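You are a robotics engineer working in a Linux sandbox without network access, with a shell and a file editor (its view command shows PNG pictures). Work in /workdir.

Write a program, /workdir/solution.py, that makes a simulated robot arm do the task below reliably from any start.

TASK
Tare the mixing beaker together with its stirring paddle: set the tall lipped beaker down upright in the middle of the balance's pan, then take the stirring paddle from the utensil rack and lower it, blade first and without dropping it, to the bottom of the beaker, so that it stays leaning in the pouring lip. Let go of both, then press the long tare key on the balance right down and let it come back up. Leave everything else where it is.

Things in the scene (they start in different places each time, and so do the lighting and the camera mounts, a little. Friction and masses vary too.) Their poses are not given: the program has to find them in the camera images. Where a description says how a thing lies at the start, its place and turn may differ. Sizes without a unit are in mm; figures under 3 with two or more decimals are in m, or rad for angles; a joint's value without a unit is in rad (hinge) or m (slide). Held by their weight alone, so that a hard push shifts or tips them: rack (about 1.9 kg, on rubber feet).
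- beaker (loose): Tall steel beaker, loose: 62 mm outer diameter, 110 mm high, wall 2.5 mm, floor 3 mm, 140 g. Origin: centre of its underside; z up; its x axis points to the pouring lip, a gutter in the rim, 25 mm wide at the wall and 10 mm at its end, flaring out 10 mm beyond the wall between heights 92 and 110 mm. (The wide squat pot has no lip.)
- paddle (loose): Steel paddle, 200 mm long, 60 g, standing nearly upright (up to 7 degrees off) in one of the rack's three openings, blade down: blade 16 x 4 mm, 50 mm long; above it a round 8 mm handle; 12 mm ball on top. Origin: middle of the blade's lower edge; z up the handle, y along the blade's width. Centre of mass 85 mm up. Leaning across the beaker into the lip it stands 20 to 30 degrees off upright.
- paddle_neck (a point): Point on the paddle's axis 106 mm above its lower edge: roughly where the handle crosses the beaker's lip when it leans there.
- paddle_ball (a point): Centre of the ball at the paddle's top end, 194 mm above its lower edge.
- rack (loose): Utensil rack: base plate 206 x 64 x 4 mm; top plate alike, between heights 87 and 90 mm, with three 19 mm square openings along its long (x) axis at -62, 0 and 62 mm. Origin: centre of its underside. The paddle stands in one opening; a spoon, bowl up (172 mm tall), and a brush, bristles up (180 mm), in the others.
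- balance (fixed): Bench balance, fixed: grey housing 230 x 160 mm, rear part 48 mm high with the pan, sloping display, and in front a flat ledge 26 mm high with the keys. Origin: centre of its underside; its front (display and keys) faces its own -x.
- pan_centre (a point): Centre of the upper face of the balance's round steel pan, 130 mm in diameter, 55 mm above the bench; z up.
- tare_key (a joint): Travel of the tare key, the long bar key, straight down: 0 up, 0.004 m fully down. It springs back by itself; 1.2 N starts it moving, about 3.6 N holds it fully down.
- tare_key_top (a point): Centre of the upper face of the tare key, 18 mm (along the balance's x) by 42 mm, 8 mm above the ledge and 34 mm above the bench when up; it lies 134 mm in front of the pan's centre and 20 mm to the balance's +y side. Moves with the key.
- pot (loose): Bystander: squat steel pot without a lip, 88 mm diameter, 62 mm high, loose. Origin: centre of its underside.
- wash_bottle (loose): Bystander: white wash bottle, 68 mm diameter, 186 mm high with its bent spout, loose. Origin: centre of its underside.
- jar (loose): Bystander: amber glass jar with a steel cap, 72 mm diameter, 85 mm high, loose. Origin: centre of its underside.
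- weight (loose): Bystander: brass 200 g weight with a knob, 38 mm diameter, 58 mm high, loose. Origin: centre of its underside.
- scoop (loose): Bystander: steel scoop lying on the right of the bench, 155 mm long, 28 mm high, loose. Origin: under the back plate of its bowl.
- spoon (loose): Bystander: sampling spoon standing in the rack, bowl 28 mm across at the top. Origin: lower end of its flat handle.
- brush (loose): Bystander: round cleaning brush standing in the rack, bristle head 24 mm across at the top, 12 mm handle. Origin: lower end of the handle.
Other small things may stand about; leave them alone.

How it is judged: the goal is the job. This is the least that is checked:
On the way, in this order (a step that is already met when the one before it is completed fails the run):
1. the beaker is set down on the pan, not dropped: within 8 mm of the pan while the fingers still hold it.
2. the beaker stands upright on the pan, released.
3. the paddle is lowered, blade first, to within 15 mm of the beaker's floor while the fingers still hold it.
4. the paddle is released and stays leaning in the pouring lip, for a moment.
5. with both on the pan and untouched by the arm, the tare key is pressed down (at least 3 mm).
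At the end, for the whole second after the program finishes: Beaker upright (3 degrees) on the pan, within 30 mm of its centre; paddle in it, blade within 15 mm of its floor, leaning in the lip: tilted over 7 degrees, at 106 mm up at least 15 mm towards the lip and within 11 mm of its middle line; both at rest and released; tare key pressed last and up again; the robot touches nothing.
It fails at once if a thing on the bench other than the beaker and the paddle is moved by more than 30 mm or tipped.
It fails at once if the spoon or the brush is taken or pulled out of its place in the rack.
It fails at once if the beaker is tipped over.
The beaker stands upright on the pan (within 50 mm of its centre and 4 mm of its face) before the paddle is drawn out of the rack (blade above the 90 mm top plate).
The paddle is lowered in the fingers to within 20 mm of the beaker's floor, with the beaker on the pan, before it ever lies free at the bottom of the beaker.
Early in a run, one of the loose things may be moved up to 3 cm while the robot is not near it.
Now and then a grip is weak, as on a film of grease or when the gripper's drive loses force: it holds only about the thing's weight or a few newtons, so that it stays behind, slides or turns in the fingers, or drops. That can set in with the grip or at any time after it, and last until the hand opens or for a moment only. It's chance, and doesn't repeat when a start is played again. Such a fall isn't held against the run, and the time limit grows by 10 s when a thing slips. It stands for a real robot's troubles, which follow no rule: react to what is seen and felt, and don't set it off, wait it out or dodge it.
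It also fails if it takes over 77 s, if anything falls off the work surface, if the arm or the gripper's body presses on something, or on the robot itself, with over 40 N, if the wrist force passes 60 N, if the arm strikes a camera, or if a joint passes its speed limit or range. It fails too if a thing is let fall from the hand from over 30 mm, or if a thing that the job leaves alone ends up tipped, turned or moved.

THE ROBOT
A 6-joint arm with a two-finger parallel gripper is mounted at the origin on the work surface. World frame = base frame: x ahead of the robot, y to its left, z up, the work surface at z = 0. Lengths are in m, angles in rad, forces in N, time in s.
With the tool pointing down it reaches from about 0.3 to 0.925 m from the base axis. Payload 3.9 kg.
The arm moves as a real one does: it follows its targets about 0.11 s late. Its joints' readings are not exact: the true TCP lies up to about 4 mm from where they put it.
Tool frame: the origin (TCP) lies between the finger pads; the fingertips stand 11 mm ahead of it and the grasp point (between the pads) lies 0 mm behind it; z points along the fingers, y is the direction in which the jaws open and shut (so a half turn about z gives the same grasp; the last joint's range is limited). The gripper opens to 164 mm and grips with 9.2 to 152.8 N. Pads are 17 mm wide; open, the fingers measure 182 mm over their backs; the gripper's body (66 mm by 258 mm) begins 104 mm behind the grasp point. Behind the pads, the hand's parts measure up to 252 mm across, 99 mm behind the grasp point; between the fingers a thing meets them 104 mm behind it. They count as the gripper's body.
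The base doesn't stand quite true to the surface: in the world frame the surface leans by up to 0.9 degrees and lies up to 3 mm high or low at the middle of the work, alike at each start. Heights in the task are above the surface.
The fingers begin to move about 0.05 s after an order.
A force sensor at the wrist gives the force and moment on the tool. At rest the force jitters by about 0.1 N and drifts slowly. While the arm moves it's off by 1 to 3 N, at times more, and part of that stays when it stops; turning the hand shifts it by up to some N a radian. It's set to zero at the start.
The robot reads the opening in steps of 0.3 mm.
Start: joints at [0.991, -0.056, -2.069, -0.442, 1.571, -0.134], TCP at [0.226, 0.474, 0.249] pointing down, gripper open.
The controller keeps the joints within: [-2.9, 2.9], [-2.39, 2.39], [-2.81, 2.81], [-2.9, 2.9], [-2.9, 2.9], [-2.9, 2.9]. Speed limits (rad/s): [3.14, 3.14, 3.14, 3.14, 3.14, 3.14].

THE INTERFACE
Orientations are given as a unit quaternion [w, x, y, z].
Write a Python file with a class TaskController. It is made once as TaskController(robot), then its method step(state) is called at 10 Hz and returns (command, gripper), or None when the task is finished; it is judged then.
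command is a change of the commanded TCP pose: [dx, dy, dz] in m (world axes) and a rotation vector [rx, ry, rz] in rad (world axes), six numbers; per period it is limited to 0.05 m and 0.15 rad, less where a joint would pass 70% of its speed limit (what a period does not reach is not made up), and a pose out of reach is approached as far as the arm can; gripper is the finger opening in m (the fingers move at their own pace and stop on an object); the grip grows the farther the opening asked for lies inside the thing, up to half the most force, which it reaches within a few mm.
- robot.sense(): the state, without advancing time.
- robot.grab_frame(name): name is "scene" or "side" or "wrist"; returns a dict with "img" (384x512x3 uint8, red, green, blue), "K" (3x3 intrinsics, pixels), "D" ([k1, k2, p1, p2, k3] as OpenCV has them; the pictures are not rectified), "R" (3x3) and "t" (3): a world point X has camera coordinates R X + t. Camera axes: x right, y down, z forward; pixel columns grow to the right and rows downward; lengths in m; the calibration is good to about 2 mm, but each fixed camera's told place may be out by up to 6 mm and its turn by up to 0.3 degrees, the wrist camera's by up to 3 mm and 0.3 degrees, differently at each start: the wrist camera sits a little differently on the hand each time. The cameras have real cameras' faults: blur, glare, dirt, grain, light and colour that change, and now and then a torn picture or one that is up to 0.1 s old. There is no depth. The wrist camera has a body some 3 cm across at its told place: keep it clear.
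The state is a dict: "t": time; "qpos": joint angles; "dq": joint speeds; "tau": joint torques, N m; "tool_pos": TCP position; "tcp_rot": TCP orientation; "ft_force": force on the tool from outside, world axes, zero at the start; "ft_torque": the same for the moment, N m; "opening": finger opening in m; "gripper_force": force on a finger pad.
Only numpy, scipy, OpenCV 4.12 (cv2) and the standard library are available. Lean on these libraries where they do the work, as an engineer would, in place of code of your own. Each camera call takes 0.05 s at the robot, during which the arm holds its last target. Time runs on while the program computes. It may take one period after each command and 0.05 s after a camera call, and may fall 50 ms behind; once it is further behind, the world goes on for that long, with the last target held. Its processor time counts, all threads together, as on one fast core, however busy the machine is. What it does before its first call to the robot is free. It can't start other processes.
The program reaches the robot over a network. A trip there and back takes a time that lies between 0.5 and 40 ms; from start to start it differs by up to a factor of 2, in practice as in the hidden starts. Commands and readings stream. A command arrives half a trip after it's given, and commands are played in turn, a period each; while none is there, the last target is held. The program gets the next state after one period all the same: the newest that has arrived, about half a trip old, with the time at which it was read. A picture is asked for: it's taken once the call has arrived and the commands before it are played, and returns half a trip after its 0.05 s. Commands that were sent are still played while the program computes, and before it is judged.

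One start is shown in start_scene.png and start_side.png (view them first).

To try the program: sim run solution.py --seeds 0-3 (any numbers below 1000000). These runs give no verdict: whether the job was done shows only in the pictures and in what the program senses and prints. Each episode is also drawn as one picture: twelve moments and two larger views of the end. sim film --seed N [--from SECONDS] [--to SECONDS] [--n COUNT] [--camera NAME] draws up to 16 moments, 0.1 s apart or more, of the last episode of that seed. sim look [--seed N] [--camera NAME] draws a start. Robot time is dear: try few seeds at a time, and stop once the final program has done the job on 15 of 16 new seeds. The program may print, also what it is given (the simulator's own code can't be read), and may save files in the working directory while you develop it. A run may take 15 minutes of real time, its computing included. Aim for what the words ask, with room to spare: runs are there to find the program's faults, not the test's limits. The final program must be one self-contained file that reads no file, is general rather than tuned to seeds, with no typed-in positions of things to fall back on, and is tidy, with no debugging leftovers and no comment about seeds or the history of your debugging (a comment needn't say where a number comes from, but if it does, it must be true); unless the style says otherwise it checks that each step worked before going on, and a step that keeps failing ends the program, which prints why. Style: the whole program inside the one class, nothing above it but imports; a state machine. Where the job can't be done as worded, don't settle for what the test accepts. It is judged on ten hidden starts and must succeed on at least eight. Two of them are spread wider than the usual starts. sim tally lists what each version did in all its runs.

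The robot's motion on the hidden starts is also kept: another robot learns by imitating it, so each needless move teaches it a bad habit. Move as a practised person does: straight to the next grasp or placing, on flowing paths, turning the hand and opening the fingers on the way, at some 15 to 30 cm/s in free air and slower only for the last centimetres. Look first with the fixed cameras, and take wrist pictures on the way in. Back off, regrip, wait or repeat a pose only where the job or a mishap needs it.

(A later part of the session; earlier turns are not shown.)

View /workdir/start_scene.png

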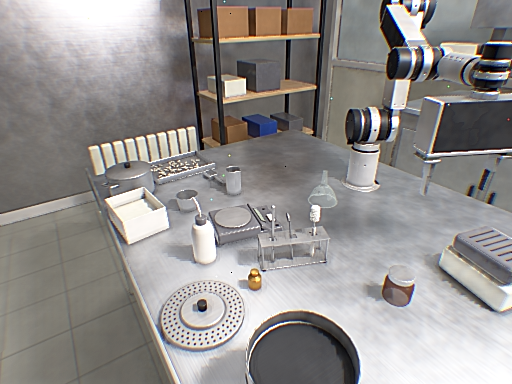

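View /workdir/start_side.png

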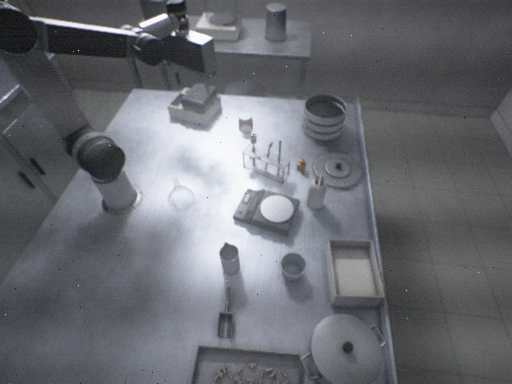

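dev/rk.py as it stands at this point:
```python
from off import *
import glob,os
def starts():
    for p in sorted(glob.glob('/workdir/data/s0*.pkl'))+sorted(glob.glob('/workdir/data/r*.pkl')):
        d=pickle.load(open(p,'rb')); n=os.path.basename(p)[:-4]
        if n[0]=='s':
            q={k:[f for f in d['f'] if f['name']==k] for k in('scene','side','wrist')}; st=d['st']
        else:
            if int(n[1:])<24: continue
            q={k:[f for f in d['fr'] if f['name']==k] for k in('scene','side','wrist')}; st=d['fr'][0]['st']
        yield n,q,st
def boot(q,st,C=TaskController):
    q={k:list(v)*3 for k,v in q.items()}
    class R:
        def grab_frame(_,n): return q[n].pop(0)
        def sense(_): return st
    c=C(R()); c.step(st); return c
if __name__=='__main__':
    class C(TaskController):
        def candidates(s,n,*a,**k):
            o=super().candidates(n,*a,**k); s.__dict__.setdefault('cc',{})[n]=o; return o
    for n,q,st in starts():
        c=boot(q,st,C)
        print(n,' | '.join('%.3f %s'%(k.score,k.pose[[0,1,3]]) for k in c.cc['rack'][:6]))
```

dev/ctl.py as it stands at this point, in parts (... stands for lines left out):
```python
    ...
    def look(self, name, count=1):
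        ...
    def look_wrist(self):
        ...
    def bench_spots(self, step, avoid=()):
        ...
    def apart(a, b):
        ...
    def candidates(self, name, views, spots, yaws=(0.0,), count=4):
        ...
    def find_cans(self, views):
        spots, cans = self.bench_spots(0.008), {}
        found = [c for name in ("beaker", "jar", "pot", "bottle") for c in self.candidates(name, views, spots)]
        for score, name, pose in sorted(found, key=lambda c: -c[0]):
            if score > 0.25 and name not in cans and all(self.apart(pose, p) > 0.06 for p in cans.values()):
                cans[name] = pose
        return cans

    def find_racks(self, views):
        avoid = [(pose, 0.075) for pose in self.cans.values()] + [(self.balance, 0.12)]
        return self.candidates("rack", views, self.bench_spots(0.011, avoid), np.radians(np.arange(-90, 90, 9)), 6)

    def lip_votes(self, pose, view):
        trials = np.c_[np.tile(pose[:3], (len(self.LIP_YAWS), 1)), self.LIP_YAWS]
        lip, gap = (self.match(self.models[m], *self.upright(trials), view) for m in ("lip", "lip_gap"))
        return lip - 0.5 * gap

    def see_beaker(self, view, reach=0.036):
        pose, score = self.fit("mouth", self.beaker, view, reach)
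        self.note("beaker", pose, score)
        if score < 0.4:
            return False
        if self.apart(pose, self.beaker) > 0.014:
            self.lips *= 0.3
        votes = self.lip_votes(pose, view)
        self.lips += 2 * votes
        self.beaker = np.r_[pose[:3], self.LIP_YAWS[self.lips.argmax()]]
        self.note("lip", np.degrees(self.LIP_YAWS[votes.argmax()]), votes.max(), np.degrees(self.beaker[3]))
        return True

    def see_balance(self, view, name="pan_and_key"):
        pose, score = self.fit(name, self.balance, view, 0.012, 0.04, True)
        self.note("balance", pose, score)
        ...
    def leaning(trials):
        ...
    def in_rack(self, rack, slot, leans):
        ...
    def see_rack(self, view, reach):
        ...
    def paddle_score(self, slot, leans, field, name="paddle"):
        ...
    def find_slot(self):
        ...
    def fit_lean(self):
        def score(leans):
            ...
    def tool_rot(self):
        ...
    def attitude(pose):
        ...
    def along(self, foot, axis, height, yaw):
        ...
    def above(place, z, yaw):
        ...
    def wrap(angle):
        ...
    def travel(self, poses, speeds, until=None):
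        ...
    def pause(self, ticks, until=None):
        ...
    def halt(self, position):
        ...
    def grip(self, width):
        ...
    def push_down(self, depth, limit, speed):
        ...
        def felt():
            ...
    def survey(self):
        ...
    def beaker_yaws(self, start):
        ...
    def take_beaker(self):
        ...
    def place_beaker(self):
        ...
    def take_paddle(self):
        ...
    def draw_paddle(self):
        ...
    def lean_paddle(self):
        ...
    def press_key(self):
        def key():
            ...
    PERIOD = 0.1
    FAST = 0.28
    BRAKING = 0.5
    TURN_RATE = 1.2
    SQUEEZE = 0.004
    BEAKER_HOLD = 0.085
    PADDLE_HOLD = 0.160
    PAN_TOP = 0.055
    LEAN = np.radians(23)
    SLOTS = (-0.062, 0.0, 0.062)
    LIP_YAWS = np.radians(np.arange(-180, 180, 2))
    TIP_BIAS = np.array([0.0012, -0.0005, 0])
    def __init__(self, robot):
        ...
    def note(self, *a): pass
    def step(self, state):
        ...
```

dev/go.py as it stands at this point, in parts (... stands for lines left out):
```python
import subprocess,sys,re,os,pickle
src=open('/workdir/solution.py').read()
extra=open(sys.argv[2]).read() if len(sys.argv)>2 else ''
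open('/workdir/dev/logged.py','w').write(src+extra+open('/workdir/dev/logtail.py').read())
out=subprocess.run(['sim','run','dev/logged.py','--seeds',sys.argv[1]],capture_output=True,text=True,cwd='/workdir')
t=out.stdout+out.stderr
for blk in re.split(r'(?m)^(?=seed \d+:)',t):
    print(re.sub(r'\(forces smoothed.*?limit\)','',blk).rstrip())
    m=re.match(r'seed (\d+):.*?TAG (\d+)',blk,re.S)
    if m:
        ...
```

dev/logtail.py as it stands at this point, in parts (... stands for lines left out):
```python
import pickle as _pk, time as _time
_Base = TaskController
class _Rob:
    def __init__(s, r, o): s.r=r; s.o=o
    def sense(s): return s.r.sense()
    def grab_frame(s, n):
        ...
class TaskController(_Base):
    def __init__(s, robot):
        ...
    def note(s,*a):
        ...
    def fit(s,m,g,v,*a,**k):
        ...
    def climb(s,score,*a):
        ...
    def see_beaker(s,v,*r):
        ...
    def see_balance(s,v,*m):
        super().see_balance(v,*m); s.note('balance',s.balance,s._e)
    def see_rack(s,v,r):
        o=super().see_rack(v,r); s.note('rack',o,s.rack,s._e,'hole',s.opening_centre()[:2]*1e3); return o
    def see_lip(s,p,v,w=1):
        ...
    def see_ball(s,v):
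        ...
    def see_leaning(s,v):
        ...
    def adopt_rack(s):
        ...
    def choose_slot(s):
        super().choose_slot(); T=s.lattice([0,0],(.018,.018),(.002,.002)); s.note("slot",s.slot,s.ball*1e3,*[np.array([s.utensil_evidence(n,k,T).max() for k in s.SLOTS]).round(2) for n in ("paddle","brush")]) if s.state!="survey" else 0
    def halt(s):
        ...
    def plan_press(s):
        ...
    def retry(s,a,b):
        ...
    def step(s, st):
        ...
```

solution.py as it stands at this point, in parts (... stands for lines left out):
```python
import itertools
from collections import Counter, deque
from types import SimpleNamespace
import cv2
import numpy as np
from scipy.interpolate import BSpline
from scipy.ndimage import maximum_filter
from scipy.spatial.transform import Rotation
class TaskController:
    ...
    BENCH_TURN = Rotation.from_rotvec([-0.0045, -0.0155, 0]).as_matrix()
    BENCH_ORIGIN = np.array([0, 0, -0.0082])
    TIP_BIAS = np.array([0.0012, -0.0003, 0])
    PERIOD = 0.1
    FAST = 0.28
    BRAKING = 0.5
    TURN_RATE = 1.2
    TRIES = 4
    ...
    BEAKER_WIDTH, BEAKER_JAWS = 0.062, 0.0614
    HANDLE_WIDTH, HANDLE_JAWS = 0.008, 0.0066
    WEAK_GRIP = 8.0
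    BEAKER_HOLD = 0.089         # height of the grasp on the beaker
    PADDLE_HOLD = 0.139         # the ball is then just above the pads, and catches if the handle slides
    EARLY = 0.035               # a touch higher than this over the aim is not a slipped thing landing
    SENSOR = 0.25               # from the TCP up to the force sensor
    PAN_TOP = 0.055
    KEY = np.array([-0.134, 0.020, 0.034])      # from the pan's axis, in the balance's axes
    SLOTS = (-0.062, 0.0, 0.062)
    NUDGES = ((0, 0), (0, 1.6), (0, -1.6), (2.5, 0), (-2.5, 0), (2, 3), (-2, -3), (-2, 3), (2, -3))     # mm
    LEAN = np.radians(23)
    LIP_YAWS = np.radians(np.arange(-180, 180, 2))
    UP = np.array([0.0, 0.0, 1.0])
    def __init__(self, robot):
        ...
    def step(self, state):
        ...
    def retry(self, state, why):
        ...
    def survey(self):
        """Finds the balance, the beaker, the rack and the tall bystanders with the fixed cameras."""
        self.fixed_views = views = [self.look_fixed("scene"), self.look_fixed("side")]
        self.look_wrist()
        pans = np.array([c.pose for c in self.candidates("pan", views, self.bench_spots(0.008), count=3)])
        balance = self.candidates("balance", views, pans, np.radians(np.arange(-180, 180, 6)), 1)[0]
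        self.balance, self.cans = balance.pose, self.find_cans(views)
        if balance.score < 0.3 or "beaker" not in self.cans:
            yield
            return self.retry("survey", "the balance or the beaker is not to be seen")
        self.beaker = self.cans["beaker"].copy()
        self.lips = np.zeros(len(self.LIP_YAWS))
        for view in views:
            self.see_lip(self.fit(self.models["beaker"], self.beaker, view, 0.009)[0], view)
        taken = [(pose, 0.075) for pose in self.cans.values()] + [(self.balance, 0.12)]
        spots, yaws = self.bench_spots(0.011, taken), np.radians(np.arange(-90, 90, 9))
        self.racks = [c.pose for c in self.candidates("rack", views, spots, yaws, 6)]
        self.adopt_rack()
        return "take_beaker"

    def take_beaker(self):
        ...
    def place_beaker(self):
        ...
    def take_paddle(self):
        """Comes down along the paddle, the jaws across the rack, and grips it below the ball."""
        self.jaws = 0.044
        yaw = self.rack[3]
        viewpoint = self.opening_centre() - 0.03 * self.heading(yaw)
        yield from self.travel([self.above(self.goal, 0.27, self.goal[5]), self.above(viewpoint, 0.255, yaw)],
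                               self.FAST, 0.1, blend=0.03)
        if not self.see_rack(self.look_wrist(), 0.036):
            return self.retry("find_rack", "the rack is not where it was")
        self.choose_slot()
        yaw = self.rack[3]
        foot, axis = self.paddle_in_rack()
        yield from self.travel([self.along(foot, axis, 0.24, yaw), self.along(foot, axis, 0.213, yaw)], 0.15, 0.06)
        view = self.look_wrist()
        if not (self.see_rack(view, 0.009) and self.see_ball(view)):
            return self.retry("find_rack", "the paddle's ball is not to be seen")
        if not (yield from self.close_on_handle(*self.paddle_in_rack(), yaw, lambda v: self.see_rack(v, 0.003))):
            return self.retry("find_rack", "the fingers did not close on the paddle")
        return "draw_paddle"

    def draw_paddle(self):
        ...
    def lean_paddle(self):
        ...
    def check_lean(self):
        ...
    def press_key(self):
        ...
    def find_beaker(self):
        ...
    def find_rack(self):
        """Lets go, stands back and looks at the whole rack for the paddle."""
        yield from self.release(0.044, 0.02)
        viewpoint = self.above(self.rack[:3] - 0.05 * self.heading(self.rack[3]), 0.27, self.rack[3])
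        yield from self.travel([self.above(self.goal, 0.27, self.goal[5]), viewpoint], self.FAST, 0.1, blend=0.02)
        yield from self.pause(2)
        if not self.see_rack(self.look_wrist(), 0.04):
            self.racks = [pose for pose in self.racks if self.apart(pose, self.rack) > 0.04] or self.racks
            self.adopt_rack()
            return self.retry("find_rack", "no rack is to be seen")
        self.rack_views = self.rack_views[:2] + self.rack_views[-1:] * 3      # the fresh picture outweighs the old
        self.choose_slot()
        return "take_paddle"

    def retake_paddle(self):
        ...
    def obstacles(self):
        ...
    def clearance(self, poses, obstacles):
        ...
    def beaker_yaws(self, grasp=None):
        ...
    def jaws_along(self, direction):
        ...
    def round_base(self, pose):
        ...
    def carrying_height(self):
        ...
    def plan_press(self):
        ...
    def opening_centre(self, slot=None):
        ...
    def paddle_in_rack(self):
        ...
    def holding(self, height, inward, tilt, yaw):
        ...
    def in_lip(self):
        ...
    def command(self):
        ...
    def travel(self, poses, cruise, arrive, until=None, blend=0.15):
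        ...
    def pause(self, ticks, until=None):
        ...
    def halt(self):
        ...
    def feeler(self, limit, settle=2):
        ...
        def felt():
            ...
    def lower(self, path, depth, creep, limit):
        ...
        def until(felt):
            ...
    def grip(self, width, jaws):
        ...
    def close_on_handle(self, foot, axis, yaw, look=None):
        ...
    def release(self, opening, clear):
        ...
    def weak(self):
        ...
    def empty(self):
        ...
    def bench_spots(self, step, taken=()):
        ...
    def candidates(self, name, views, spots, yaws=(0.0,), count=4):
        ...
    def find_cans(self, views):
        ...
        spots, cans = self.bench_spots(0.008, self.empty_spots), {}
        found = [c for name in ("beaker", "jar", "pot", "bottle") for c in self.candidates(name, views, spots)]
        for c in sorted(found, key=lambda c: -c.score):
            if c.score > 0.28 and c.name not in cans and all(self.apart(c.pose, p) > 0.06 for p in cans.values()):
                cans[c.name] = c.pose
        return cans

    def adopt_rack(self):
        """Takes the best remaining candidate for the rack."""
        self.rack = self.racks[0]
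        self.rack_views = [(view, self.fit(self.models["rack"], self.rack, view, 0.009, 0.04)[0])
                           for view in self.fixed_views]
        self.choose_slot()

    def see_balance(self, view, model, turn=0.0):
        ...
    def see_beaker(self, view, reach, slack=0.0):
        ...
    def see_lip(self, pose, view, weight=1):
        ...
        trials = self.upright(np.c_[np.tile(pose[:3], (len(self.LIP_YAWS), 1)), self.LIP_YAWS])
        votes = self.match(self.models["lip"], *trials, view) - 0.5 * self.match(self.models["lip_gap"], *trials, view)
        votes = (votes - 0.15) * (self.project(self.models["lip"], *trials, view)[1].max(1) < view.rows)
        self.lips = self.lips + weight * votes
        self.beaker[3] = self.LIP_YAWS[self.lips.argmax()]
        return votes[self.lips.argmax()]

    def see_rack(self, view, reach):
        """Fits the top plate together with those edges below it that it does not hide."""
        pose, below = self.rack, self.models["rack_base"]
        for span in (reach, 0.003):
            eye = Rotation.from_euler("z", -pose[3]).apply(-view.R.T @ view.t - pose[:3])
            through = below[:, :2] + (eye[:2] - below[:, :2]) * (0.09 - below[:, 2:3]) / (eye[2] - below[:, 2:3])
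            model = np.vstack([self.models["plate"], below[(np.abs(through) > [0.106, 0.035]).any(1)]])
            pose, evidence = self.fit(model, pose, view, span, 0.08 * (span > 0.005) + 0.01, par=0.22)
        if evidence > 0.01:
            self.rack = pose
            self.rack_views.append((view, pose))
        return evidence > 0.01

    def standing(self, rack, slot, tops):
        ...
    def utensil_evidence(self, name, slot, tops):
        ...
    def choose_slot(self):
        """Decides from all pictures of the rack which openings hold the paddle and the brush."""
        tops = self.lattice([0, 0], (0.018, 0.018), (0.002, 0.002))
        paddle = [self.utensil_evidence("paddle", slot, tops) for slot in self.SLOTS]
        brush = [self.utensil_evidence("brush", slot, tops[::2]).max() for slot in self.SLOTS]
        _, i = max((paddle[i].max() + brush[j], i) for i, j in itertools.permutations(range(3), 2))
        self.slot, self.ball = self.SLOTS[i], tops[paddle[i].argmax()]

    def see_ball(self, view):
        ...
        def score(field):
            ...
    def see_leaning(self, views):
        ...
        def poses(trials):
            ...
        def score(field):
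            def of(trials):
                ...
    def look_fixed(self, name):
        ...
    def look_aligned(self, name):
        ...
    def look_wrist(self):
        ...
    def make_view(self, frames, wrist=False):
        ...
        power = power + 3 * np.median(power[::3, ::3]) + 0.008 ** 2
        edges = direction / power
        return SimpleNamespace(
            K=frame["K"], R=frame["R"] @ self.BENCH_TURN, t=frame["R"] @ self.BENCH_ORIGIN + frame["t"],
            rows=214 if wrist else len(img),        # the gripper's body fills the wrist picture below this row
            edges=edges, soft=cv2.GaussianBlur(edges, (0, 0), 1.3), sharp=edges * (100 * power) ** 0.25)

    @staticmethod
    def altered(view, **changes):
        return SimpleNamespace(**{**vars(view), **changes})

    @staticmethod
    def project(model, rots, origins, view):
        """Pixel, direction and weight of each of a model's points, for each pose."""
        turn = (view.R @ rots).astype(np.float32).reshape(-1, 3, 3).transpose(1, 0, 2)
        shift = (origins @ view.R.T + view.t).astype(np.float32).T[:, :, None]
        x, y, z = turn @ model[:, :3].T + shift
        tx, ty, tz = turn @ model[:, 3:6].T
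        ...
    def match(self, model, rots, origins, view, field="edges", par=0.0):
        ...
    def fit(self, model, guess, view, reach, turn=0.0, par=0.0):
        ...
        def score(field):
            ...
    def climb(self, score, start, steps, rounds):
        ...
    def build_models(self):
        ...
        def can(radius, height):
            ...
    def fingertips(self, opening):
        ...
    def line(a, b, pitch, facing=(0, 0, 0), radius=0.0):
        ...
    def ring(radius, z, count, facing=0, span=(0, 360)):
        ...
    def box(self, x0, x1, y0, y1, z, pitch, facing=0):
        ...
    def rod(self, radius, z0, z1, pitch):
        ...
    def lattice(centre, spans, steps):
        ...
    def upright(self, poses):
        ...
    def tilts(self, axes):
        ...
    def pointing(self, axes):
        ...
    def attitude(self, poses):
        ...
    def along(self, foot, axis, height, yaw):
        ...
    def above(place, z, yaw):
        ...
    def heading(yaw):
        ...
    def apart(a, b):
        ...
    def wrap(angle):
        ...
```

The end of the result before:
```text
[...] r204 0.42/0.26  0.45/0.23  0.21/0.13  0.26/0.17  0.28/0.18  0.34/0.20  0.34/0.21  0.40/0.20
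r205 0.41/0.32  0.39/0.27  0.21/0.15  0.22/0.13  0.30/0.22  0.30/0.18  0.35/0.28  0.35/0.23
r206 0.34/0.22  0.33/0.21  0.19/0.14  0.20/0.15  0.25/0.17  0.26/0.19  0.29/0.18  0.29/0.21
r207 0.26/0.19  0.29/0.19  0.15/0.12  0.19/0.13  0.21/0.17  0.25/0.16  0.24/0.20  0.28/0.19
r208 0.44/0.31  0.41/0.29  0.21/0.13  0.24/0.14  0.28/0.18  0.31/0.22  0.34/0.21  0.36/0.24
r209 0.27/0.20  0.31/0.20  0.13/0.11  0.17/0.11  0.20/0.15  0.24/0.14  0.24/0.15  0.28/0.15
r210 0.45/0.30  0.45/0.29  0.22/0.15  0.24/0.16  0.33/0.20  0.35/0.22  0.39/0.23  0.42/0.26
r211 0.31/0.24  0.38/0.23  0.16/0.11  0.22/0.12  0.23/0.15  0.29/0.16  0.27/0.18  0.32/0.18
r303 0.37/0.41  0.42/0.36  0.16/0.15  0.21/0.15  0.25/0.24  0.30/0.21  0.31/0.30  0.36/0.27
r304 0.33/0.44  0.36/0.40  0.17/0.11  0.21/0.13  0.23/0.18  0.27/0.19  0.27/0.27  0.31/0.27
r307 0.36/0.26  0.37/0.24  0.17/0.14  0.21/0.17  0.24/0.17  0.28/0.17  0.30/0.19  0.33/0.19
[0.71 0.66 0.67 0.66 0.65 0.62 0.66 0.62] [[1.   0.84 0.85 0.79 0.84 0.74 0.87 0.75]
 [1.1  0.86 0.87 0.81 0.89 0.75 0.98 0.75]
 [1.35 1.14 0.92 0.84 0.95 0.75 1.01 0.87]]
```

```bash
cd /workdir/dev && cat > rk3.py <<'E'
from rk import *
from multiprocessing import Pool
cv2.setNumThreads(1)
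def plain(c,v,s=5):
    m=cv2.GaussianBlur(v.edges,(0,0),s); return c.altered(v,edges=v.edges-m,soft=v.soft-m)
def one(a):
    n,q,st=a
    class C(TaskController):
        def candidates(s,n,*a,**k):
            if n=='balance': a=a[:3]+(3,)
            o=super().candidates(n,*a,**k); s.__dict__.setdefault('cc',{})[n]=o; return o
    c=boot(q,st,C); b=c.cc['balance']
    bk=[k for k in c.cc['beaker'] if all(c.apart(k.pose,p)>.06 for m,p in c.cans.items() if m!='beaker')]
    riv=[k.score for m in('jar','pot','bottle') for k in c.cc[m] if c.apart(k.pose,c.beaker)<.06]
    o='%s bal %.2f/%.2f pan %s bk %.2f/%.2f rival %.2f cans %d'%(n,b[0].score,max([k.score for k in b if c.apart(k.pose,b[0].pose)>.02],default=0),np.array([k.score for k in c.cc['pan']]),bk[0].score,max([k.score for k in bk if c.apart(k.pose,c.beaker)>.02],default=0),max(riv,default=0),len(c.cans))
    if n[0]=='r':
        c2,V,d=views(f'/workdir/data/{n}.pkl')
        V=[v for v in V if v.f['state'] in('take_paddle','find_rack')]
        # the first frame of take_paddle may belong to the beaker check
        for v in V[:8]:
            c.see_rack(v,.036); e=c.match(c.models['plate'],*c.upright(c.rack),v,par=.22)[0]
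            pv=plain(c,v); w=c.project(c.models['plate'],*c.upright(c.rack),v)[1][0]<v.rows
            o+='\n     vis %.2f ev %.3f plain %.3f'%(w.mean(),e,c.match(c.models['plate'],*c.upright(c.rack),pv)[0]/max(w.mean(),.01))
            c.choose_slot(); T=c.lattice([0,0],(.018,.018),(.002,.002))
            o+=' slot %.3f %s %s'%(c.slot,c.ball*1e3,np.array([c.utensil_evidence('paddle',k,T).max() for k in c.SLOTS]))
        o+='\n     '+str([x for x in d['notes'] if ' ball' in x][:2])
    return o
if __name__=='__main__':
    print('\n'.join(Pool(4).map(one,list(starts()))))
E
python3 rk3.py
```

```text
s000 bal 0.68/0.00 pan [0.77 0.6  0.54] bk 0.64/0.00 rival 0.39 cans 4
s001 bal 0.69/0.33 pan [0.76 0.57 0.53] bk 0.52/0.00 rival 0.00 cans 4
s002 bal 0.73/0.00 pan [0.8  0.55 0.53] bk 0.77/0.00 rival 0.48 cans 4
s003 bal 0.76/0.00 pan [0.85 0.67 0.59] bk 0.71/0.00 rival 0.00 cans 4
s004 bal 0.68/0.23 pan [0.73 0.58 0.37] bk 0.69/0.00 rival 0.39 cans 4
s005 bal 0.66/0.00 pan [0.78 0.56 0.49] bk 0.55/0.38 rival 0.36 cans 4
s006 bal 0.68/0.23 pan [0.79 0.63 0.4 ] bk 0.61/0.00 rival 0.38 cans 4
s007 bal 0.68/0.00 pan [0.8  0.57 0.49] bk 0.63/0.00 rival 0.35 cans 4
s008 bal 0.58/0.32 pan [0.82 0.57 0.46] bk 0.67/0.00 rival 0.48 cans 4
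s009 bal 0.69/0.00 pan [0.8  0.67 0.47] bk 0.74/0.31 rival 0.54 cans 4
s010 bal 0.69/0.00 pan [0.79 0.57 0.54] bk 0.65/0.00 rival 0.35 cans 4
s011 bal 0.74/0.00 pan [0.91 0.77 0.67] bk 0.44/0.00 rival 0.00 cans 4
s012 bal 0.75/0.00 pan [0.88 0.64 0.56] bk 0.62/0.33 rival 0.00 cans 4
s013 bal 0.73/0.00 pan [0.83 0.6  0.56] bk 0.68/0.00 rival 0.47 cans 4
s014 bal 0.61/0.00 pan [0.64 0.49 0.33] bk 0.61/0.00 rival 0.45 cans 4
s015 bal 0.65/0.00 pan [0.86 0.58 0.46] bk 0.60/0.00 rival 0.46 cans 4
s016 bal 0.57/0.25 pan [0.61 0.41 0.4 ] bk 0.65/0.00 rival 0.00 cans 4
s017 bal 0.74/0.00 pan [0.85 0.68 0.58] bk 0.68/0.00 rival 0.42 cans 4
s018 bal 0.64/0.00 pan [0.7  0.49 0.49] bk 0.73/0.00 rival 0.53 cans 3
s019 bal 0.75/0.00 pan [0.87 0.7  0.64] bk 0.66/0.00 rival 0.49 cans 4
s020 bal 0.62/0.31 pan [0.88 0.55 0.46] bk 0.71/0.00 rival 0.47 cans 4
s021 bal 0.54/0.21 pan [0.65 0.46 0.36] bk 0.62/0.00 rival 0.41 cans 4
s022 bal 0.65/0.00 pan [0.7  0.55 0.52] bk 0.67/0.00 rival 0.46 cans 3
s023 bal 0.69/0.30 pan [0.81 0.6  0.46] bk 0.67/0.00 rival 0.34 cans 4
r100 bal 0.56/0.21 pan [0.55 0.44 0.36] bk 0.70/0.00 rival 0.48 cans 4
     vis 1.00 ev 0.081 plain 0.212 slot -0.062 [0. 0.] [ 0.35 -0.67 -0.55]
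     vis 1.00 ev 0.267 plain 0.370 slot -0.062 [0. 0.] [ 0.73 -0.75 -0.53]
     vis 0.86 ev 0.246 plain 0.388 slot -0.062 [0. 0.] [ 0.82 -0.87 -0.36]
     [' 11.4 ball True -0.062 [-1.   -0.25] 0.6318 0.72']
r101 bal 0.78/0.30 pan [0.89 0.55 0.44] bk 0.69/0.00 rival 0.46 cans 4
     vis 1.00 ev 0.189 plain 0.309 slot -0.062 [0. 0.] [ 0.87 -0.21 -0.65]
     vis 1.00 ev 0.295 plain 0.395 slot -0.062 [0. 2.] [ 1.16 -0.32 -0.89]
     vis 0.86 ev 0.304 plain 0.425 slot -0.062 [0. 2.] [ 1.21 -0.51 -1.04]
     ['  8.0 ball True -0.062 [0.5  1.75] 0.7123']
r102 bal 0.65/0.00 pan [0.71 0.44 0.41] bk 0.59/0.00 rival 0.37 cans 4
     vis 0.78 ev 0.175 plain 0.366 slot 0.000 [0. 0.] [-0.01  0.22 -0.54]
     vis 0.73 ev 0.248 plain 0.462 slot 0.000 [-2.  0.] [-0.01  0.43 -0.66]
     vis 0.60 ev 0.232 plain 0.511 slot 0.000 [-2.  0.] [-0.01  0.41 -0.72]
     vis 0.91 ev 0.293 plain 0.447 slot 0.000 [0. 0.] [-0.18  0.42 -0.75]
     vis 0.98 ev 0.329 plain 0.448 slot 0.000 [0. 0.] [-0.17  0.68 -0.86]
     vis 0.67 ev 0.239 plain 0.489 slot 0.000 [0. 0.] [-0.17  0.76 -0.95]
     vis 0.60 ev 0.227 plain 0.511 slot 0.000 [0. 0.] [-0.17  0.73 -1.12]
     ['  8.0 ball True 0 [-1.5  1. ] 0.6156 0.5337', ' 11.0 ball True 0 [1.5 1.5] 0.472 0.4922']
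r103 bal 0.59/0.00 pan [0.7  0.49 0.48] bk 0.71/0.00 rival 0.51 cans 4
     vis 1.00 ev 0.259 plain 0.325 slot -0.062 [-6.  0.] [-0.15 -0.52 -0.42]
     vis 1.00 ev 0.392 plain 0.435 slot -0.062 [-2.  0.] [ 0.09 -0.62 -0.69]
     vis 0.86 ev 0.335 plain 0.424 slot -0.062 [-2.  0.] [ 0.16 -0.77 -0.81]
     [' 10.8 ball True -0.062 [-1.25  0.25] 0.6656 0.647']
r104 bal 0.71/0.00 pan [0.74 0.65 0.48] bk 0.77/0.00 rival 0.49 cans 4
     vis 0.80 ev 0.207 plain 0.350 slot 0.000 [0. 0.] [-0.27  0.47 -0.08]
     vis 0.67 ev 0.207 plain 0.384 slot 0.000 [0. 0.] [-0.27  0.69 -0.21]
     vis 0.60 ev 0.267 plain 0.470 slot 0.000 [0. 0.] [-0.27  0.72 -0.35]
     [' 11.8 ball True 0 [-1.5   0.75] 0.6321']
r105 bal 0.65/0.00 pan [0.75 0.59 0.4 ] bk 0.67/0.00 rival 0.33 cans 4
     vis 0.59 ev 0.191 plain 0.424 slot 0.062 [-2.  2.] [-0.04 -0.42  0.43]
     vis 0.41 ev 0.134 plain 0.421 slot 0.062 [-2.  2.] [-0.04 -0.42  0.73]
     vis 0.34 ev 0.114 plain 0.441 slot 0.062 [-2.  2.] [-0.04 -0.42  0.79]
     ['  9.6 ball True 0.062 [-1.5   1.25] 0.5773']
r200 bal 0.64/0.28 pan [0.69 0.49 0.41] bk 0.56/0.00 rival 0.32 cans 4
     vis 0.83 ev 0.043 plain 0.184 slot 0.000 [-4.  4.] [-0.35 -0.   -0.36]
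     vis 0.67 ev 0.134 plain 0.332 slot 0.000 [-2.  0.] [-0.35  0.12 -0.69]
     vis 0.60 ev 0.217 plain 0.427 slot 0.000 [-2.  0.] [-0.35  0.16 -0.73]
     [' 11.1 ball True 0 [-0.25  0.5 ] 0.5671']
r201 bal 0.67/0.28 pan [0.78 0.64 0.46] bk 0.72/0.00 rival 0.50 cans 4
     vis 1.00 ev 0.310 plain 0.387 slot -0.062 [0. 2.] [ 0.55 -0.05 -0.55]
     vis 1.00 ev 0.334 plain 0.393 slot -0.062 [0. 2.] [ 0.84 -0.28 -0.57]
     vis 0.86 ev 0.321 plain 0.414 slot -0.062 [0. 2.] [ 0.92 -0.4  -0.62]
     [' 10.3 ball True -0.062 [-0.25  0.75] 0.6606']
r202 bal 0.67/0.00 pan [0.79 0.62 0.53] bk 0.67/0.33 rival 0.37 cans 4
     vis 0.42 ev 0.170 plain 0.451 slot 0.062 [0. 0.] [-0.09  0.09  0.27]
     vis 0.45 ev 0.199 plain 0.476 slot 0.062 [-2.  0.] [-0.09  0.09  0.39]
     vis 0.33 ev 0.142 plain 0.490 slot 0.062 [-2.  0.] [-0.09  0.09  0.42]
     ['  8.8 ball True 0.062 [-2.25  0.25] 0.5327']
r203 bal 0.68/0.28 pan [0.79 0.56 0.37] bk 0.60/0.00 rival 0.33 cans 4
     vis 0.44 ev 0.083 plain 0.304 slot 0.062 [-2.  2.] [-0.34 -0.19  0.47]
     vis 0.41 ev 0.143 plain 0.433 slot 0.062 [0. 0.] [-0.34 -0.19  0.73]
     vis 0.34 ev 0.066 plain 0.327 slot 0.062 [0. 0.] [-0.34 -0.19  0.8 ]
     [' 11.2 ball True 0.062 [0.25 0.75] 0.6219']
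r204 bal 0.65/0.00 pan [0.81 0.58 0.53] bk 0.56/0.00 rival 0.35 cans 4
     vis 0.79 ev 0.309 plain 0.461 slot 0.000 [0. 2.] [-0.    0.51 -0.31]
     vis 0.72 ev 0.318 plain 0.496 slot 0.000 [0. 2.] [-0.    0.66 -0.46]
     vis 0.60 ev 0.266 plain 0.515 slot 0.000 [0. 2.] [-0.    0.69 -0.44]
     [' 10.9 ball True 0 [-1.   -0.25] 0.5328']
r205 bal 0.70/0.30 pan [0.81 0.66 0.44] bk 0.71/0.00 rival 0.47 cans 4
     vis 1.00 ev 0.317 plain 0.361 slot -0.062 [0. 2.] [ 0.12 -0.22 -0.55]
     vis 1.00 ev 0.346 plain 0.429 slot -0.062 [0. 0.] [ 0.27 -0.23 -0.44]
     vis 0.86 ev 0.378 plain 0.514 slot -0.062 [0. 0.] [ 0.2  -0.19 -0.34]
     vis 1.00 ev 0.412 plain 0.433 slot -0.062 [0. 2.] [ 0.32 -0.14 -0.22]
     vis 1.00 ev 0.326 plain 0.380 slot -0.062 [0. 2.] [ 0.56 -0.07 -0.07]
     vis 1.00 ev 0.338 plain 0.393 slot -0.062 [0. 2.] [ 0.77 -0.06  0.11]
     vis 0.86 ev 0.348 plain 0.478 slot -0.062 [0. 2.] [ 0.72 -0.07  0.17]
     [' 10.2 ball True -0.062 [-0.75  0.25] 0.4913', ' 14.2 ball True -0.062 [-1.25  1.  ] 0.5263']
r206 bal 0.61/0.00 pan [0.68 0.48 0.45] bk 0.62/0.00 rival 0.33 cans 4
     vis 1.00 ev 0.215 plain 0.300 slot -0.062 [2. 0.] [ 0.35 -0.81 -0.86]
     vis 1.00 ev 0.340 plain 0.425 slot -0.062 [0. 0.] [ 0.72 -1.   -0.8 ]
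     vis 0.86 ev 0.317 plain 0.440 slot -0.062 [0. 0.] [ 0.72 -1.1  -0.85]
     ['  9.8 ball True -0.062 [ 1.  -0.5] 0.7336']
r207 bal 0.61/0.00 pan [0.75 0.61 0.44] bk 0.64/0.00 rival 0.00 cans 4
     vis 1.00 ev 0.126 plain 0.275 slot -0.062 [0. 0.] [-0.04 -0.57 -0.51]
     vis 1.00 ev 0.290 plain 0.401 slot -0.062 [-2. -2.] [ 0.12 -0.91 -0.59]
     vis 0.87 ev 0.187 plain 0.358 slot -0.062 [-2. -2.] [ 0.11 -0.86 -0.68]
     ['  9.3 ball True -0.062 [-1.5  -1.25] 0.5332']
r208 bal 0.59/0.22 pan [0.63 0.54 0.34] bk 0.59/0.00 rival 0.40 cans 4
     vis 0.76 ev 0.160 plain 0.360 slot 0.000 [0. 0.] [ 0.12 -0.27 -0.95]
     vis 0.73 ev 0.160 plain 0.372 slot 0.000 [0. 0.] [ 0.12 -0.14 -1.12]
     vis 0.60 ev 0.251 plain 0.518 slot 0.000 [0. 0.] [ 0.12 -0.13 -1.3 ]
     [' 10.7 ball True 0 [0.   0.25] 0.413']
r209 bal 0.67/0.00 pan [0.8  0.54 0.47] bk 0.66/0.00 rival 0.38 cans 4
     vis 0.59 ev 0.050 plain 0.232 slot 0.062 [0. 0.] [-0.64 -0.18  0.16]
     vis 0.47 ev 0.118 plain 0.357 slot 0.062 [0. 0.] [-0.64 -0.18  0.23]
     vis 0.34 ev 0.077 plain 0.335 slot 0.062 [0. 0.] [-0.64 -0.18  0.26]
     ['  9.1 ball True 0.062 [-1.75  1.25] 0.4684']
r210 bal 0.66/0.00 pan [0.76 0.59 0.53] bk 0.61/0.00 rival 0.37 cans 4
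     vis 0.52 ev 0.130 plain 0.338 slot 0.062 [0. 0.] [-0.07 -0.01  0.42]
     vis 0.47 ev 0.166 plain 0.455 slot 0.062 [0. 0.] [-0.07 -0.01  0.53]
     vis 0.33 ev 0.155 plain 0.521 slot 0.062 [0. 0.] [-0.07 -0.01  0.52]
     ['  9.3 ball True 0.062 [-1.   0.5] 0.3989']
r211 bal 0.69/0.00 pan [0.76 0.57 0.53] bk 0.70/0.00 rival 0.52 cans 4
     vis 0.76 ev 0.042 plain 0.214 slot 0.000 [-4.  0.] [-0.39  0.25 -0.32]
     vis 0.68 ev 0.098 plain 0.279 slot 0.000 [-2.  0.] [-0.39  0.24 -0.34]
     vis 0.60 ev 0.176 plain 0.383 slot 0.000 [-2.  0.] [-0.39  0.21 -0.41]
     [' 11.0 ball True 0 [-1.    0.25] 0.4262']
r303 bal 0.76/0.00 pan [0.89 0.61 0.59] bk 0.62/0.00 rival 0.00 cans 4
     vis 0.88 ev -0.143 plain 0.040 slot 0.000 [8. 8.] [-0.26  0.02 -0.21]
     vis 1.00 ev 0.038 plain 0.133 slot 0.000 [2. 6.] [-0.6  -0.14 -0.28]
     vis 0.97 ev 0.081 plain 0.159 slot 0.000 [2. 6.] [-0.79 -0.38 -0.46]
     vis 0.77 ev 0.048 plain 0.140 slot 0.000 [10.  8.] [-0.79 -0.46 -0.49]
     vis 0.90 ev 0.080 plain 0.171 slot 0.000 [12.  8.] [-0.87 -0.58 -0.69]
     vis 0.90 ev 0.074 plain 0.166 slot 0.000 [12.  8.] [-0.99 -0.74 -0.69]
     vis 0.75 ev 0.065 plain 0.151 slot 0.000 [12.  8.] [-0.99 -0.74 -0.81]
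     vis 0.89 ev 0.039 plain 0.130 slot 0.000 [12.  8.] [-1.08 -0.91 -1.01]
     ['  9.6 ball False 0 [2. 6.] -0.05554', "  9.6 RETRY the paddle's ball is not to be seen"]
r304 bal 0.63/0.00 pan [0.68 0.54 0.46] bk 0.61/0.00 rival 0.00 cans 4
     vis 1.00 ev 0.076 plain 0.120 slot 0.000 [-2. 16.] [-0.67  0.02 -0.37]
     vis 0.66 ev 0.076 plain 0.173 slot 0.000 [-2. 18.] [-0.67  0.05 -0.42]
     vis 0.58 ev 0.030 plain 0.147 slot 0.000 [-2. 18.] [-0.67 -0.01 -0.54]
     vis 1.00 ev 0.099 plain 0.129 slot 0.000 [-2.  8.] [-1.04 -0.3  -0.99]
     vis 1.00 ev 0.128 plain 0.155 slot 0.000 [-2.  8.] [-1.36 -0.53 -1.28]
     vis 0.72 ev 0.099 plain 0.167 slot 0.000 [-2.  8.] [-1.36 -0.55 -1.45]
     vis 1.00 ev 0.085 plain 0.127 slot 0.000 [-2.  8.] [-1.66 -0.64 -1.32]
     vis 0.89 ev 0.113 plain 0.191 slot 0.000 [-2.  8.] [-1.77 -0.94 -1.55]
     [' 11.3 ball True 0 [-4.5  21.25] 0.4552', ' 14.8 ball False 0 [0. 8.] 0.2469']
r307 bal 0.70/0.25 pan [0.81 0.56 0.45] bk 0.55/0.00 rival 0.00 cans 4
     vis 0.52 ev 0.080 plain 0.324 slot 0.062 [-4.  0.] [-0.05 -0.54  0.08]
     vis 0.45 ev 0.110 plain 0.353 slot 0.062 [-4.  0.] [-0.05 -0.54 -0.1 ]
     vis 0.91 ev 0.135 plain 0.279 slot 0.062 [-2.  0.] [-0.27 -0.66  0.07]
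     vis 0.67 ev 0.092 plain 0.293 slot 0.062 [-2.  0.] [-0.27 -0.96  0.39]
     vis 0.45 ev 0.117 plain 0.365 slot 0.062 [-2.  0.] [-0.27 -0.96  0.24]
     vis 0.92 ev 0.117 plain 0.268 slot 0.062 [0. 2.] [-0.38 -0.98  0.46]
     vis 0.67 ev 0.093 plain 0.292 slot 0.062 [-2.  0.] [-0.38 -1.28  0.75]
     vis 0.45 ev 0.108 plain 0.351 slot 0.062 [-2.  0.] [-0.38 -1.28  0.61]
     ['  8.7 ball False 0.062 [-4.  0.] 0.09639', "  8.7 RETRY the paddle's ball is not to be seen"]
```

```bash
cd /workdir && cp solution.py dev/sol_v18.py && python3 - <<'E'
s=open('solution.py').read()
def rep(a,b):
    global s
    assert s.count(a)==1,a; s=s.replace(a,b)
rep('''        taken = [(pose, 0.075) for pose in self.cans.values()] + [(self.balance, 0.12)]
        spots, yaws = self.bench_spots(0.011, taken), np.radians(np.arange(-90, 90, 9))
        self.racks = [c.pose for c in self.candidates("rack", views, spots, yaws, 6)]
''','''        self.racks = self.find_racks([self.without_grain(view) for view in views])
''')
rep('''    def adopt_rack(self):
''','''    def find_racks(self, views):
        """Possible poses of the rack, the best first, judged together with the utensils in it."""
        taken = [(pose, 0.075) for pose in self.cans.values()] + [(self.balance, 0.12)]
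        spots, yaws = self.bench_spots(0.011, taken), np.radians(np.arange(-90, 90, 9))
        found = self.candidates("rack", views, spots, yaws, 6)
        tops = self.lattice([0, 0], (0.012, 0.012), (0.003, 0.003))
        for c in found:
            leans = [self.standing(c.pose, slot, tops) for slot in self.SLOTS]
            paddle, brush = ([np.mean([self.match(self.models[name], *poses, view).max() for view in views])
                              for poses in leans] for name in ("paddle", "brush"))
            c.score += self.seatings(paddle, brush).max() / 3
        return [c.pose for c in sorted(found, key=lambda c: -c.score)]

    @staticmethod
    def seatings(paddle, brush):
        """For each opening, the evidence that the paddle stands in it and the brush in another."""
        return np.array([evidence + np.delete(brush, i).max() for i, evidence in enumerate(paddle)])

    def adopt_rack(self):
''')
rep('''    def see_rack(self, view, reach):
        """Fits the top plate together with those edges below it that it does not hide."""''',
'''    def see_rack(self, view, reach, least=0.22):
        """Fits the top plate together with those edges below it that it does not hide. Returns
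        whether the part of the plate that is in view stands out by `least` from the grain."""''')
rep('''            pose, evidence = self.fit(model, pose, view, span, 0.08 * (span > 0.005) + 0.01, par=0.22)
        if evidence > 0.01:
            self.rack = pose
            self.rack_views.append((view, pose))
        return evidence > 0.01
''','''            pose, _ = self.fit(model, pose, view, span, 0.08 * (span > 0.005) + 0.01, par=0.22)
        seen = self.match(self.models["plate"], *self.upright(pose), self.without_grain(view), par=least)[0] > 0
        if seen:
            self.rack = pose
            self.rack_views.append((view, pose))
        return seen
''')
rep('''        if not self.see_rack(self.look_wrist(), 0.036):
''','''        if not self.see_rack(self.look_wrist(), 0.036, 0.15):        # blurred by the hand's motion
''')
rep('''        if not (self.see_rack(view, 0.009) and self.see_ball(view)):
            return self.retry("find_rack", "the paddle's ball is not to be seen")
''','''        if not self.see_rack(view, 0.009):
            return self.retry("find_rack", "the rack is not where it was")
        if not (self.see_ball(view) or self.slot_certain):      # the hand's shadow may hide the ball
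            return self.retry("find_rack", "the paddle is not to be seen in the rack")
''')
rep('''        _, i = max((paddle[i].max() + brush[j], i) for i, j in itertools.permutations(range(3), 2))
        self.slot, self.ball = self.SLOTS[i], tops[paddle[i].argmax()]
''','''        evidence = self.seatings(np.max(paddle, 1), brush)
        _, second, best = np.argsort(evidence)
        self.slot, self.ball = self.SLOTS[best], tops[paddle[best].argmax()]
        self.slot_certain = paddle[best].max() > 0 and evidence[best] > evidence[second] + 0.3
''')
rep('''    @staticmethod
    def altered(view''','''    def without_grain(self, view):
        """The view less each region's prevailing edge direction, so that brushed steel matches nothing."""
        grain = cv2.GaussianBlur(view.edges, (0, 0), 5)
        return self.altered(view, edges=view.edges - grain, soft=view.soft - grain)

    @staticmethod
    def altered(view''')
open('solution.py','w').write(s)
t=open('dev/logtail.py').read()
t=t.replace("def see_rack(s,v,r):\n        o=super().see_rack(v,r);","def see_rack(s,v,*r):\n        o=super().see_rack(v,*r); s._e=s.match(s.models['plate'],*s.upright(s.rack),s.without_grain(v))[0]/(s.project(s.models['plate'],*s.upright(s.rack),v)[1]<v.rows).mean();")
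t=t.replace('s.note("slot",s.slot,','s.note("slot",s.slot,s.slot_certain,')
open('dev/logtail.py','w').write(t)
E
cd dev; cat > rk4.py <<'E'
from rk import *
from multiprocessing import Pool
cv2.setNumThreads(1)
def one(a):
    n,q,st=a
    class C(TaskController):
        def candidates(s,n,*a,**k):
            o=super().candidates(n,*a,**k); s.cc=o; return o
    t=time.process_time(); c=boot(q,st,C); t=time.process_time()-t
    f=sorted(c.cc,key=lambda k:-k.score); r=max(k.score for k in f if c.apart(k.pose,f[0].pose)>.02)/f[0].score
    o='%s %s ratio %.2f slot %.3f %s t %.2f'%(n,f[0].pose,r,c.slot,c.slot_certain,t)
    if n[0]=='r' and n in sys.argv[1:] or n[0]=='r' and not sys.argv[1:]:
        if n=='r303': c.rack=np.array([.74,-.077,0,1.1346])
        if n=='r304': c.rack=np.array([.771,-.029,0,1.17])
        V=[v for v in views(f'/workdir/data/{n}.pkl')[1] if v.f['state'] in('take_paddle','find_rack')]
        for i,v in enumerate(V[:6]):
            ok=c.see_rack(v,.036 if i!=1 else .009,.15 if i==0 else .22); c.choose_slot(); o+=' | %d%d %.2f'%(ok,c.slot_certain,c.slot)
    return o
if __name__=='__main__': print('\n'.join(Pool(4).map(one,list(starts()))))
E
python3 rk4.py
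```

```text
s000 [ 0.42 -0.27  0.    0.28] ratio 0.80 slot 0.000 True t 1.42
s001 [ 0.59 -0.24  0.    0.44] ratio 0.64 slot 0.062 True t 1.22
s002 [ 0.57 -0.3   0.    0.12] ratio 0.67 slot -0.062 True t 1.07
s003 [ 0.45 -0.4   0.   -0.19] ratio 0.74 slot -0.062 True t 1.22
s004 [ 0.63 -0.29  0.    0.16] ratio 0.60 slot 0.000 True t 1.15
s005 [ 0.43  0.38  0.   -0.19] ratio 0.64 slot 0.062 True t 1.47
s006 [ 0.49  0.29  0.   -0.09] ratio 0.57 slot -0.062 True t 1.55
s007 [ 0.54 -0.26  0.    0.38] ratio 0.66 slot -0.062 True t 1.38
s008 [ 0.58  0.21  0.   -0.09] ratio 0.73 slot 0.000 True t 1.27
s009 [0.59 0.26 0.   0.28] ratio 0.56 slot 0.000 True t 1.18
s010 [ 0.57 -0.17  0.    0.63] ratio 0.66 slot -0.062 True t 1.13
s011 [ 0.4   0.21  0.   -0.26] ratio 0.56 slot 0.062 True t 1.08
s012 [ 0.64 -0.27  0.    0.07] ratio 0.72 slot 0.000 False t 1.01
s013 [ 0.45 -0.23  0.   -0.44] ratio 0.57 slot 0.000 True t 1.01
s014 [ 0.58  0.23  0.   -0.09] ratio 0.55 slot -0.062 True t 1.06
s015 [ 0.61  0.23  0.   -0.07] ratio 0.56 slot 0.000 True t 1.32
s016 [ 0.43 -0.22  0.    0.  ] ratio 0.62 slot -0.062 True t 1.19
s017 [0.5  0.33 0.   0.28] ratio 0.44 slot 0.062 True t 1.29
s018 [0.48 0.41 0.   0.52] ratio 0.61 slot -0.062 False t 1.44
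s019 [ 0.52  0.21  0.   -0.47] ratio 0.75 slot 0.062 True t 1.44
s020 [0.6  0.18 0.   0.12] ratio 0.71 slot 0.062 True t 1.50
s021 [0.53 0.28 0.   0.  ] ratio 0.58 slot -0.062 False t 1.43
s022 [0.49 0.42 0.   0.66] ratio 0.70 slot 0.062 True t 1.28
s023 [ 0.45 -0.32  0.    0.09] ratio 0.66 slot 0.000 True t 1.26
r100 [0.46 0.34 0.   0.04] ratio 0.68 slot -0.062 True t 1.27 | 11 -0.06 | 11 -0.06 | 11 -0.06
r101 [ 0.57 -0.2   0.   -0.19] ratio 0.62 slot -0.062 True t 1.03 | 11 -0.06 | 11 -0.06 | 11 -0.06
r102 [ 0.51 -0.25  0.   -0.23] ratio 0.56 slot 0.000 True t 1.04 | 11 0.00 | 11 0.00 | 11 0.00 | 11 0.00 | 11 0.00 | 11 0.00
r103 [ 0.43  0.2   0.   -0.19] ratio 0.67 slot -0.062 False t 1.33 | 10 -0.06 | 11 -0.06 | 11 -0.06
r104 [ 0.55  0.43  0.   -0.07] ratio 0.65 slot 0.000 True t 0.99 | 11 0.00 | 11 0.00 | 11 0.00
r105 [ 0.39 -0.23  0.    0.16] ratio 0.50 slot 0.062 True t 1.00 | 11 0.06 | 11 0.06 | 11 0.06
r200 [ 0.58  0.27  0.   -0.23] ratio 0.61 slot 0.000 True t 1.17 | 10 0.00 | 11 0.00 | 11 0.00
r201 [0.49 0.18 0.   0.23] ratio 0.48 slot -0.062 True t 0.97 | 11 -0.06 | 11 -0.06 | 11 -0.06
r202 [ 0.47 -0.22  0.    0.35] ratio 0.73 slot 0.062 True t 1.05 | 11 0.06 | 11 0.06 | 11 0.06
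r203 [ 0.58  0.26  0.   -0.24] ratio 0.54 slot 0.062 True t 1.00 | 11 0.06 | 11 0.06 | 11 0.06
r204 [ 0.56  0.24  0.   -0.31] ratio 0.59 slot 0.000 True t 0.99 | 11 0.00 | 11 0.00 | 11 0.00
r205 [ 0.41  0.22  0.   -0.35] ratio 0.63 slot -0.062 False t 1.02 | 11 -0.06 | 11 -0.06 | 11 -0.06 | 11 -0.06 | 11 -0.06 | 11 -0.06
r206 [ 0.62 -0.34  0.    0.44] ratio 0.71 slot -0.062 True t 1.26 | 11 -0.06 | 11 -0.06 | 11 -0.06
r207 [ 0.59 -0.14  0.    0.44] ratio 0.73 slot -0.062 False t 1.38 | 10 -0.06 | 11 -0.06 | 11 -0.06
r208 [ 0.56 -0.44  0.    0.24] ratio 0.58 slot 0.000 False t 1.25 | 10 0.00 | 10 0.00 | 10 0.00
r209 [ 0.54 -0.32  0.   -0.16] ratio 0.58 slot 0.062 True t 1.30 | 11 0.06 | 11 0.06 | 11 0.06
r210 [ 0.6  -0.24  0.    0.11] ratio 0.68 slot 0.062 False t 1.21 | 11 0.06 | 11 0.06 | 11 0.06
r211 [ 0.61  0.26  0.   -0.51] ratio 0.53 slot 0.000 True t 1.08 | 11 0.00 | 11 0.00 | 11 0.00
r303 [ 0.37 -0.23  0.    0.28] ratio 0.72 slot 0.000 True t 1.36 | 01 0.00 | 01 0.00 | 01 0.00 | 01 0.00 | 01 0.00 | 01 0.00
r304 [ 0.49  0.41  0.   -0.16] ratio 0.67 slot -0.062 True t 1.33 | 01 -0.06 | 01 -0.06 | 01 -0.06 | 01 -0.06 | 01 -0.06 | 11 -0.06
r307 [ 0.51 -0.27  0.    0.05] ratio 0.53 slot 0.062 False t 1.08 | 11 0.06 | 10 0.06 | 11 0.06 | 11 0.06 | 11 0.06 | 11 0.06
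```

```bash
cd /workdir && python3 - <<'E'
s=open('solution.py').read()
def rep(a,b):
    global s
    assert s.count(a)==1,a; s=s.replace(a,b)
rep('''        if not self.see_rack(self.look_wrist(), 0.04):
''','''        if not any(self.see_rack(self.look_wrist(), 0.04) for _ in range(2)):
''')
open('solution.py','w').write(s)
E
mkdir -p data/old; cp data/r30[347].pkl data/old/; python3 dev/go.py 303-304; python3 dev/go.py 307-307
```

```text

seed 303: ran (22.32 s, 0.29 s of it while the program computed)
  peaks : {'wrist_N': 21.96, 'joint_speed': 0.46}
  printed:
    Done: beaker and paddle are on the pan and the tare key has been pressed.
    TAG 50647396
        0.0 lip -130 0.1091
        0.0 lip -124 0.1201
        0.0 survey [ 0.584  -0.058   0.     -0.1047] [ 0.418   0.138   0.     -2.1642] [ 0.369  -0.235   0.      0.2792] 0
        0.0 == take_beaker
        2.3 beaker True [ 0.4243  0.1425  0.     -2.1642] 0.4101
        2.3 lip -126 0.3592
        2.9 beaker True [ 0.45    0.159   0.     -2.1991] 0.4266
        2.9 lip -126 0.3166
        3.3 beaker True [ 0.4485  0.158   0.     -2.1991] 0.4166
        3.3 lip -126 -0
        4.3 == place_beaker
        5.7 balance [ 0.5868 -0.054   0.     -0.1047] 0.1306
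        6.7 halt [587.4077 -53.5321 145.8139] 2.291
        7.3 beaker True [ 0.5874 -0.0535  0.055  -1.924 ] 0.2237
        7.3 == take_paddle
        8.7 rack True [ 0.3718 -0.23    0.      0.2642] 0.405 hole [ 371.75 -230.  ]
        8.7 slot 0 True [-2.  2.] [-0.45  0.64 -0.31] [-0.39 -0.29  0.86]
        9.2 rack True [ 0.3718 -0.23    0.      0.2692] 0.4393 hole [ 371.75 -230.  ]
        9.2 ball True 0 [-0.5  1. ] 0.5424
       10.2 rack True [ 0.3723 -0.2297  0.      0.2692] 0.4073 hole [ 372.25 -229.75]
       10.8 == draw_paddle
       12.1 == lean_paddle
       13.7 lip -166 0.51
       15.6 halt [550.4804 -62.5292 188.2887] 0.9263
       16.4 press [ 0.4556 -0.0201  0.045   0.     -0.     -0.1047]
       16.4 == check_lean
       17.3 balance [ 0.59   -0.0553  0.     -0.1122] 0.3341
       17.3 leaning 1 0.1752 foot [ 8.8406 18.9234  4.    ] neck [ 33.0255   5.5153 106.3294] tilt 15.12
       17.7 balance [ 0.59   -0.0548  0.     -0.1097] 0.3306
       17.7 beaker True [ 0.5874 -0.0535  0.055  -2.8972] 0.3111
       17.7 leaning 3 0.5177 foot [-0.7349 11.52    4.    ] neck [ 28.4763   2.4167 105.4881] tilt 16.78
       17.7 press [ 0.459  -0.0202  0.045   0.     -0.     -0.1097]
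       17.7 == press_key
       20.2 halt [459.3753 -19.8679  41.2401] 14.93
       20.9 == None
       20.9 mount [-0.1  1.8  0. ]
seed 304: ran (24.89 s, 0.51 s of it while the program computed)
  peaks : {'wrist_N': 19.63, 'joint_speed': 0.38}
  printed:
    Done: beaker and paddle are on the pan and the tare key has been pressed.
    TAG 51154893
seed 303 drawn, picture: /workdir/pics/film_84_303.png
seed 304 drawn, picture: /workdir/pics/film_84_304.png
2 run
        0.0 lip 84 0.1585
        0.0 lip 82 0.6264
        0.0 survey [0.626  0.094  0.     0.0347] [ 0.54   -0.352   0.      1.4312] [ 0.494   0.407   0.     -0.1571] -0.062
        0.0 == take_beaker
        4.3 beaker True [ 0.565  -0.3555  0.      1.4312] 0.4267
        4.3 lip 82 0.3904
        5.0 beaker True [ 0.5643 -0.3545  0.      1.4312] 0.3131
        5.0 lip 82 0.2233
        6.0 == place_beaker
        8.0 balance [0.6278 0.1038 0.     0.0347] 0.1709
        9.2 halt [628.1651 104.0988 144.8218] 5.378
        9.8 beaker True [0.6282 0.1041 0.055  1.3041] 0.1649
        9.8 == take_paddle
       11.4 rack True [ 0.488   0.4165  0.     -0.1221] 0.3146 hole [426.4614 424.0502]
       11.4 slot -0.062 True [-2.  2.] [ 0.05 -0.43 -0.44] [-0.31  0.83 -0.56]
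       11.9 rack True [ 0.4875  0.417   0.     -0.1271] 0.4417 hole [426.     424.8577]
       11.9 ball True -0.062 [-2.    1.25] 0.4394
       12.8 rack True [ 0.4863  0.4172  0.     -0.1246] 0.4145 hole [424.7305 424.954 ]
       13.4 == draw_paddle
       14.7 == lean_paddle
       16.6 lip 76 0.4713
       18.6 halt [638.4151 141.9698 188.7905] 5.165
       19.4 press [0.4931 0.1191 0.045  0.     0.     0.0347]
       19.4 == check_lean
       20.5 balance [0.628  0.106  0.     0.0672] 0.3927
       20.5 leaning 1 0.394 foot [-22.7941   6.6841   4.    ] neck [28.9784  0.5461 96.2926] tilt 29.46
       20.5 press [0.493  0.117  0.045  0.     0.     0.0672]
       20.5 == press_key
       22.7 halt [493.3992 117.3435  41.2701] 12.76
       23.4 == None
       23.4 mount [ 1.1 -0.9  0. ]

seed 307: ran (21.22 s, 0.43 s of it while the program computed)
  peaks : {'wrist_N': 19.61, 'joint_speed': 0.3}
  printed:
    Done: beaker and paddle are on the pan and the tare key has been pressed.
    TAG 52012426
seed 307 drawn, picture: /workdir/pics/film_85_307.png
1 run
        0.0 lip -114 0.2404
        0.0 lip -114 -0.1472
        0.0 survey [ 0.592  -0.044   0.      0.2094] [ 0.484   0.186   0.     -1.9897] [ 0.512  -0.27    0.      0.0521] 0.062
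        0.0 == take_beaker
        2.4 beaker True [ 0.485   0.1817  0.     -1.9897] 0.2454
        2.4 lip -116 0.5458
        3.1 beaker True [ 0.4858  0.1822  0.     -2.0246] 0.215
        3.1 lip -116 -0
        4.1 == place_beaker
        5.4 balance [ 0.591  -0.0465  0.      0.2094] 0.1053
        6.6 halt [591.4385 -46.0452 144.8217] 6.1
        7.2 beaker True [ 0.5914 -0.046   0.055  -1.6196] 0.2375
        7.2 == take_paddle
        8.3 rack True [ 0.511  -0.275   0.      0.1071] 0.3429 hole [ 572.6449 -268.3737]
        8.3 slot 0.062 True [-4. -2.] [-0.05 -0.56  0.08] [ 0.37 -0.6  -0.62]
        8.7 rack True [ 0.5092 -0.2768  0.      0.1196] 0.3549 hole [ 570.8073 -269.3537]
        8.7 ball False 0.062 [-4. -2.] 0.05444
        9.7 rack True [ 0.5085 -0.2728  0.      0.0796] 0.3093 hole [ 570.3038 -267.8213]
       10.2 == draw_paddle
       11.5 == lean_paddle
       14.9 halt [590.0175 -84.21   188.1512] 3.09
       15.7 press [ 0.4558 -0.0548  0.045   0.      0.      0.2094]
       15.7 == check_lean
       16.8 balance [ 0.593  -0.0462  0.      0.2144] 0.3922
       16.8 leaning 1 0.5527 foot [-14.9334  -1.7299   4.    ] neck [31.163   3.3781 99.3154] tilt 25.95
       16.8 press [ 0.4578 -0.0552  0.045   0.      0.      0.2144]
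       16.8 == press_key
       19.1 halt [458.2753 -54.9528  41.2727] 13.07
       19.8 == None
       19.8 mount [-0.1  3.6  0. ]
```

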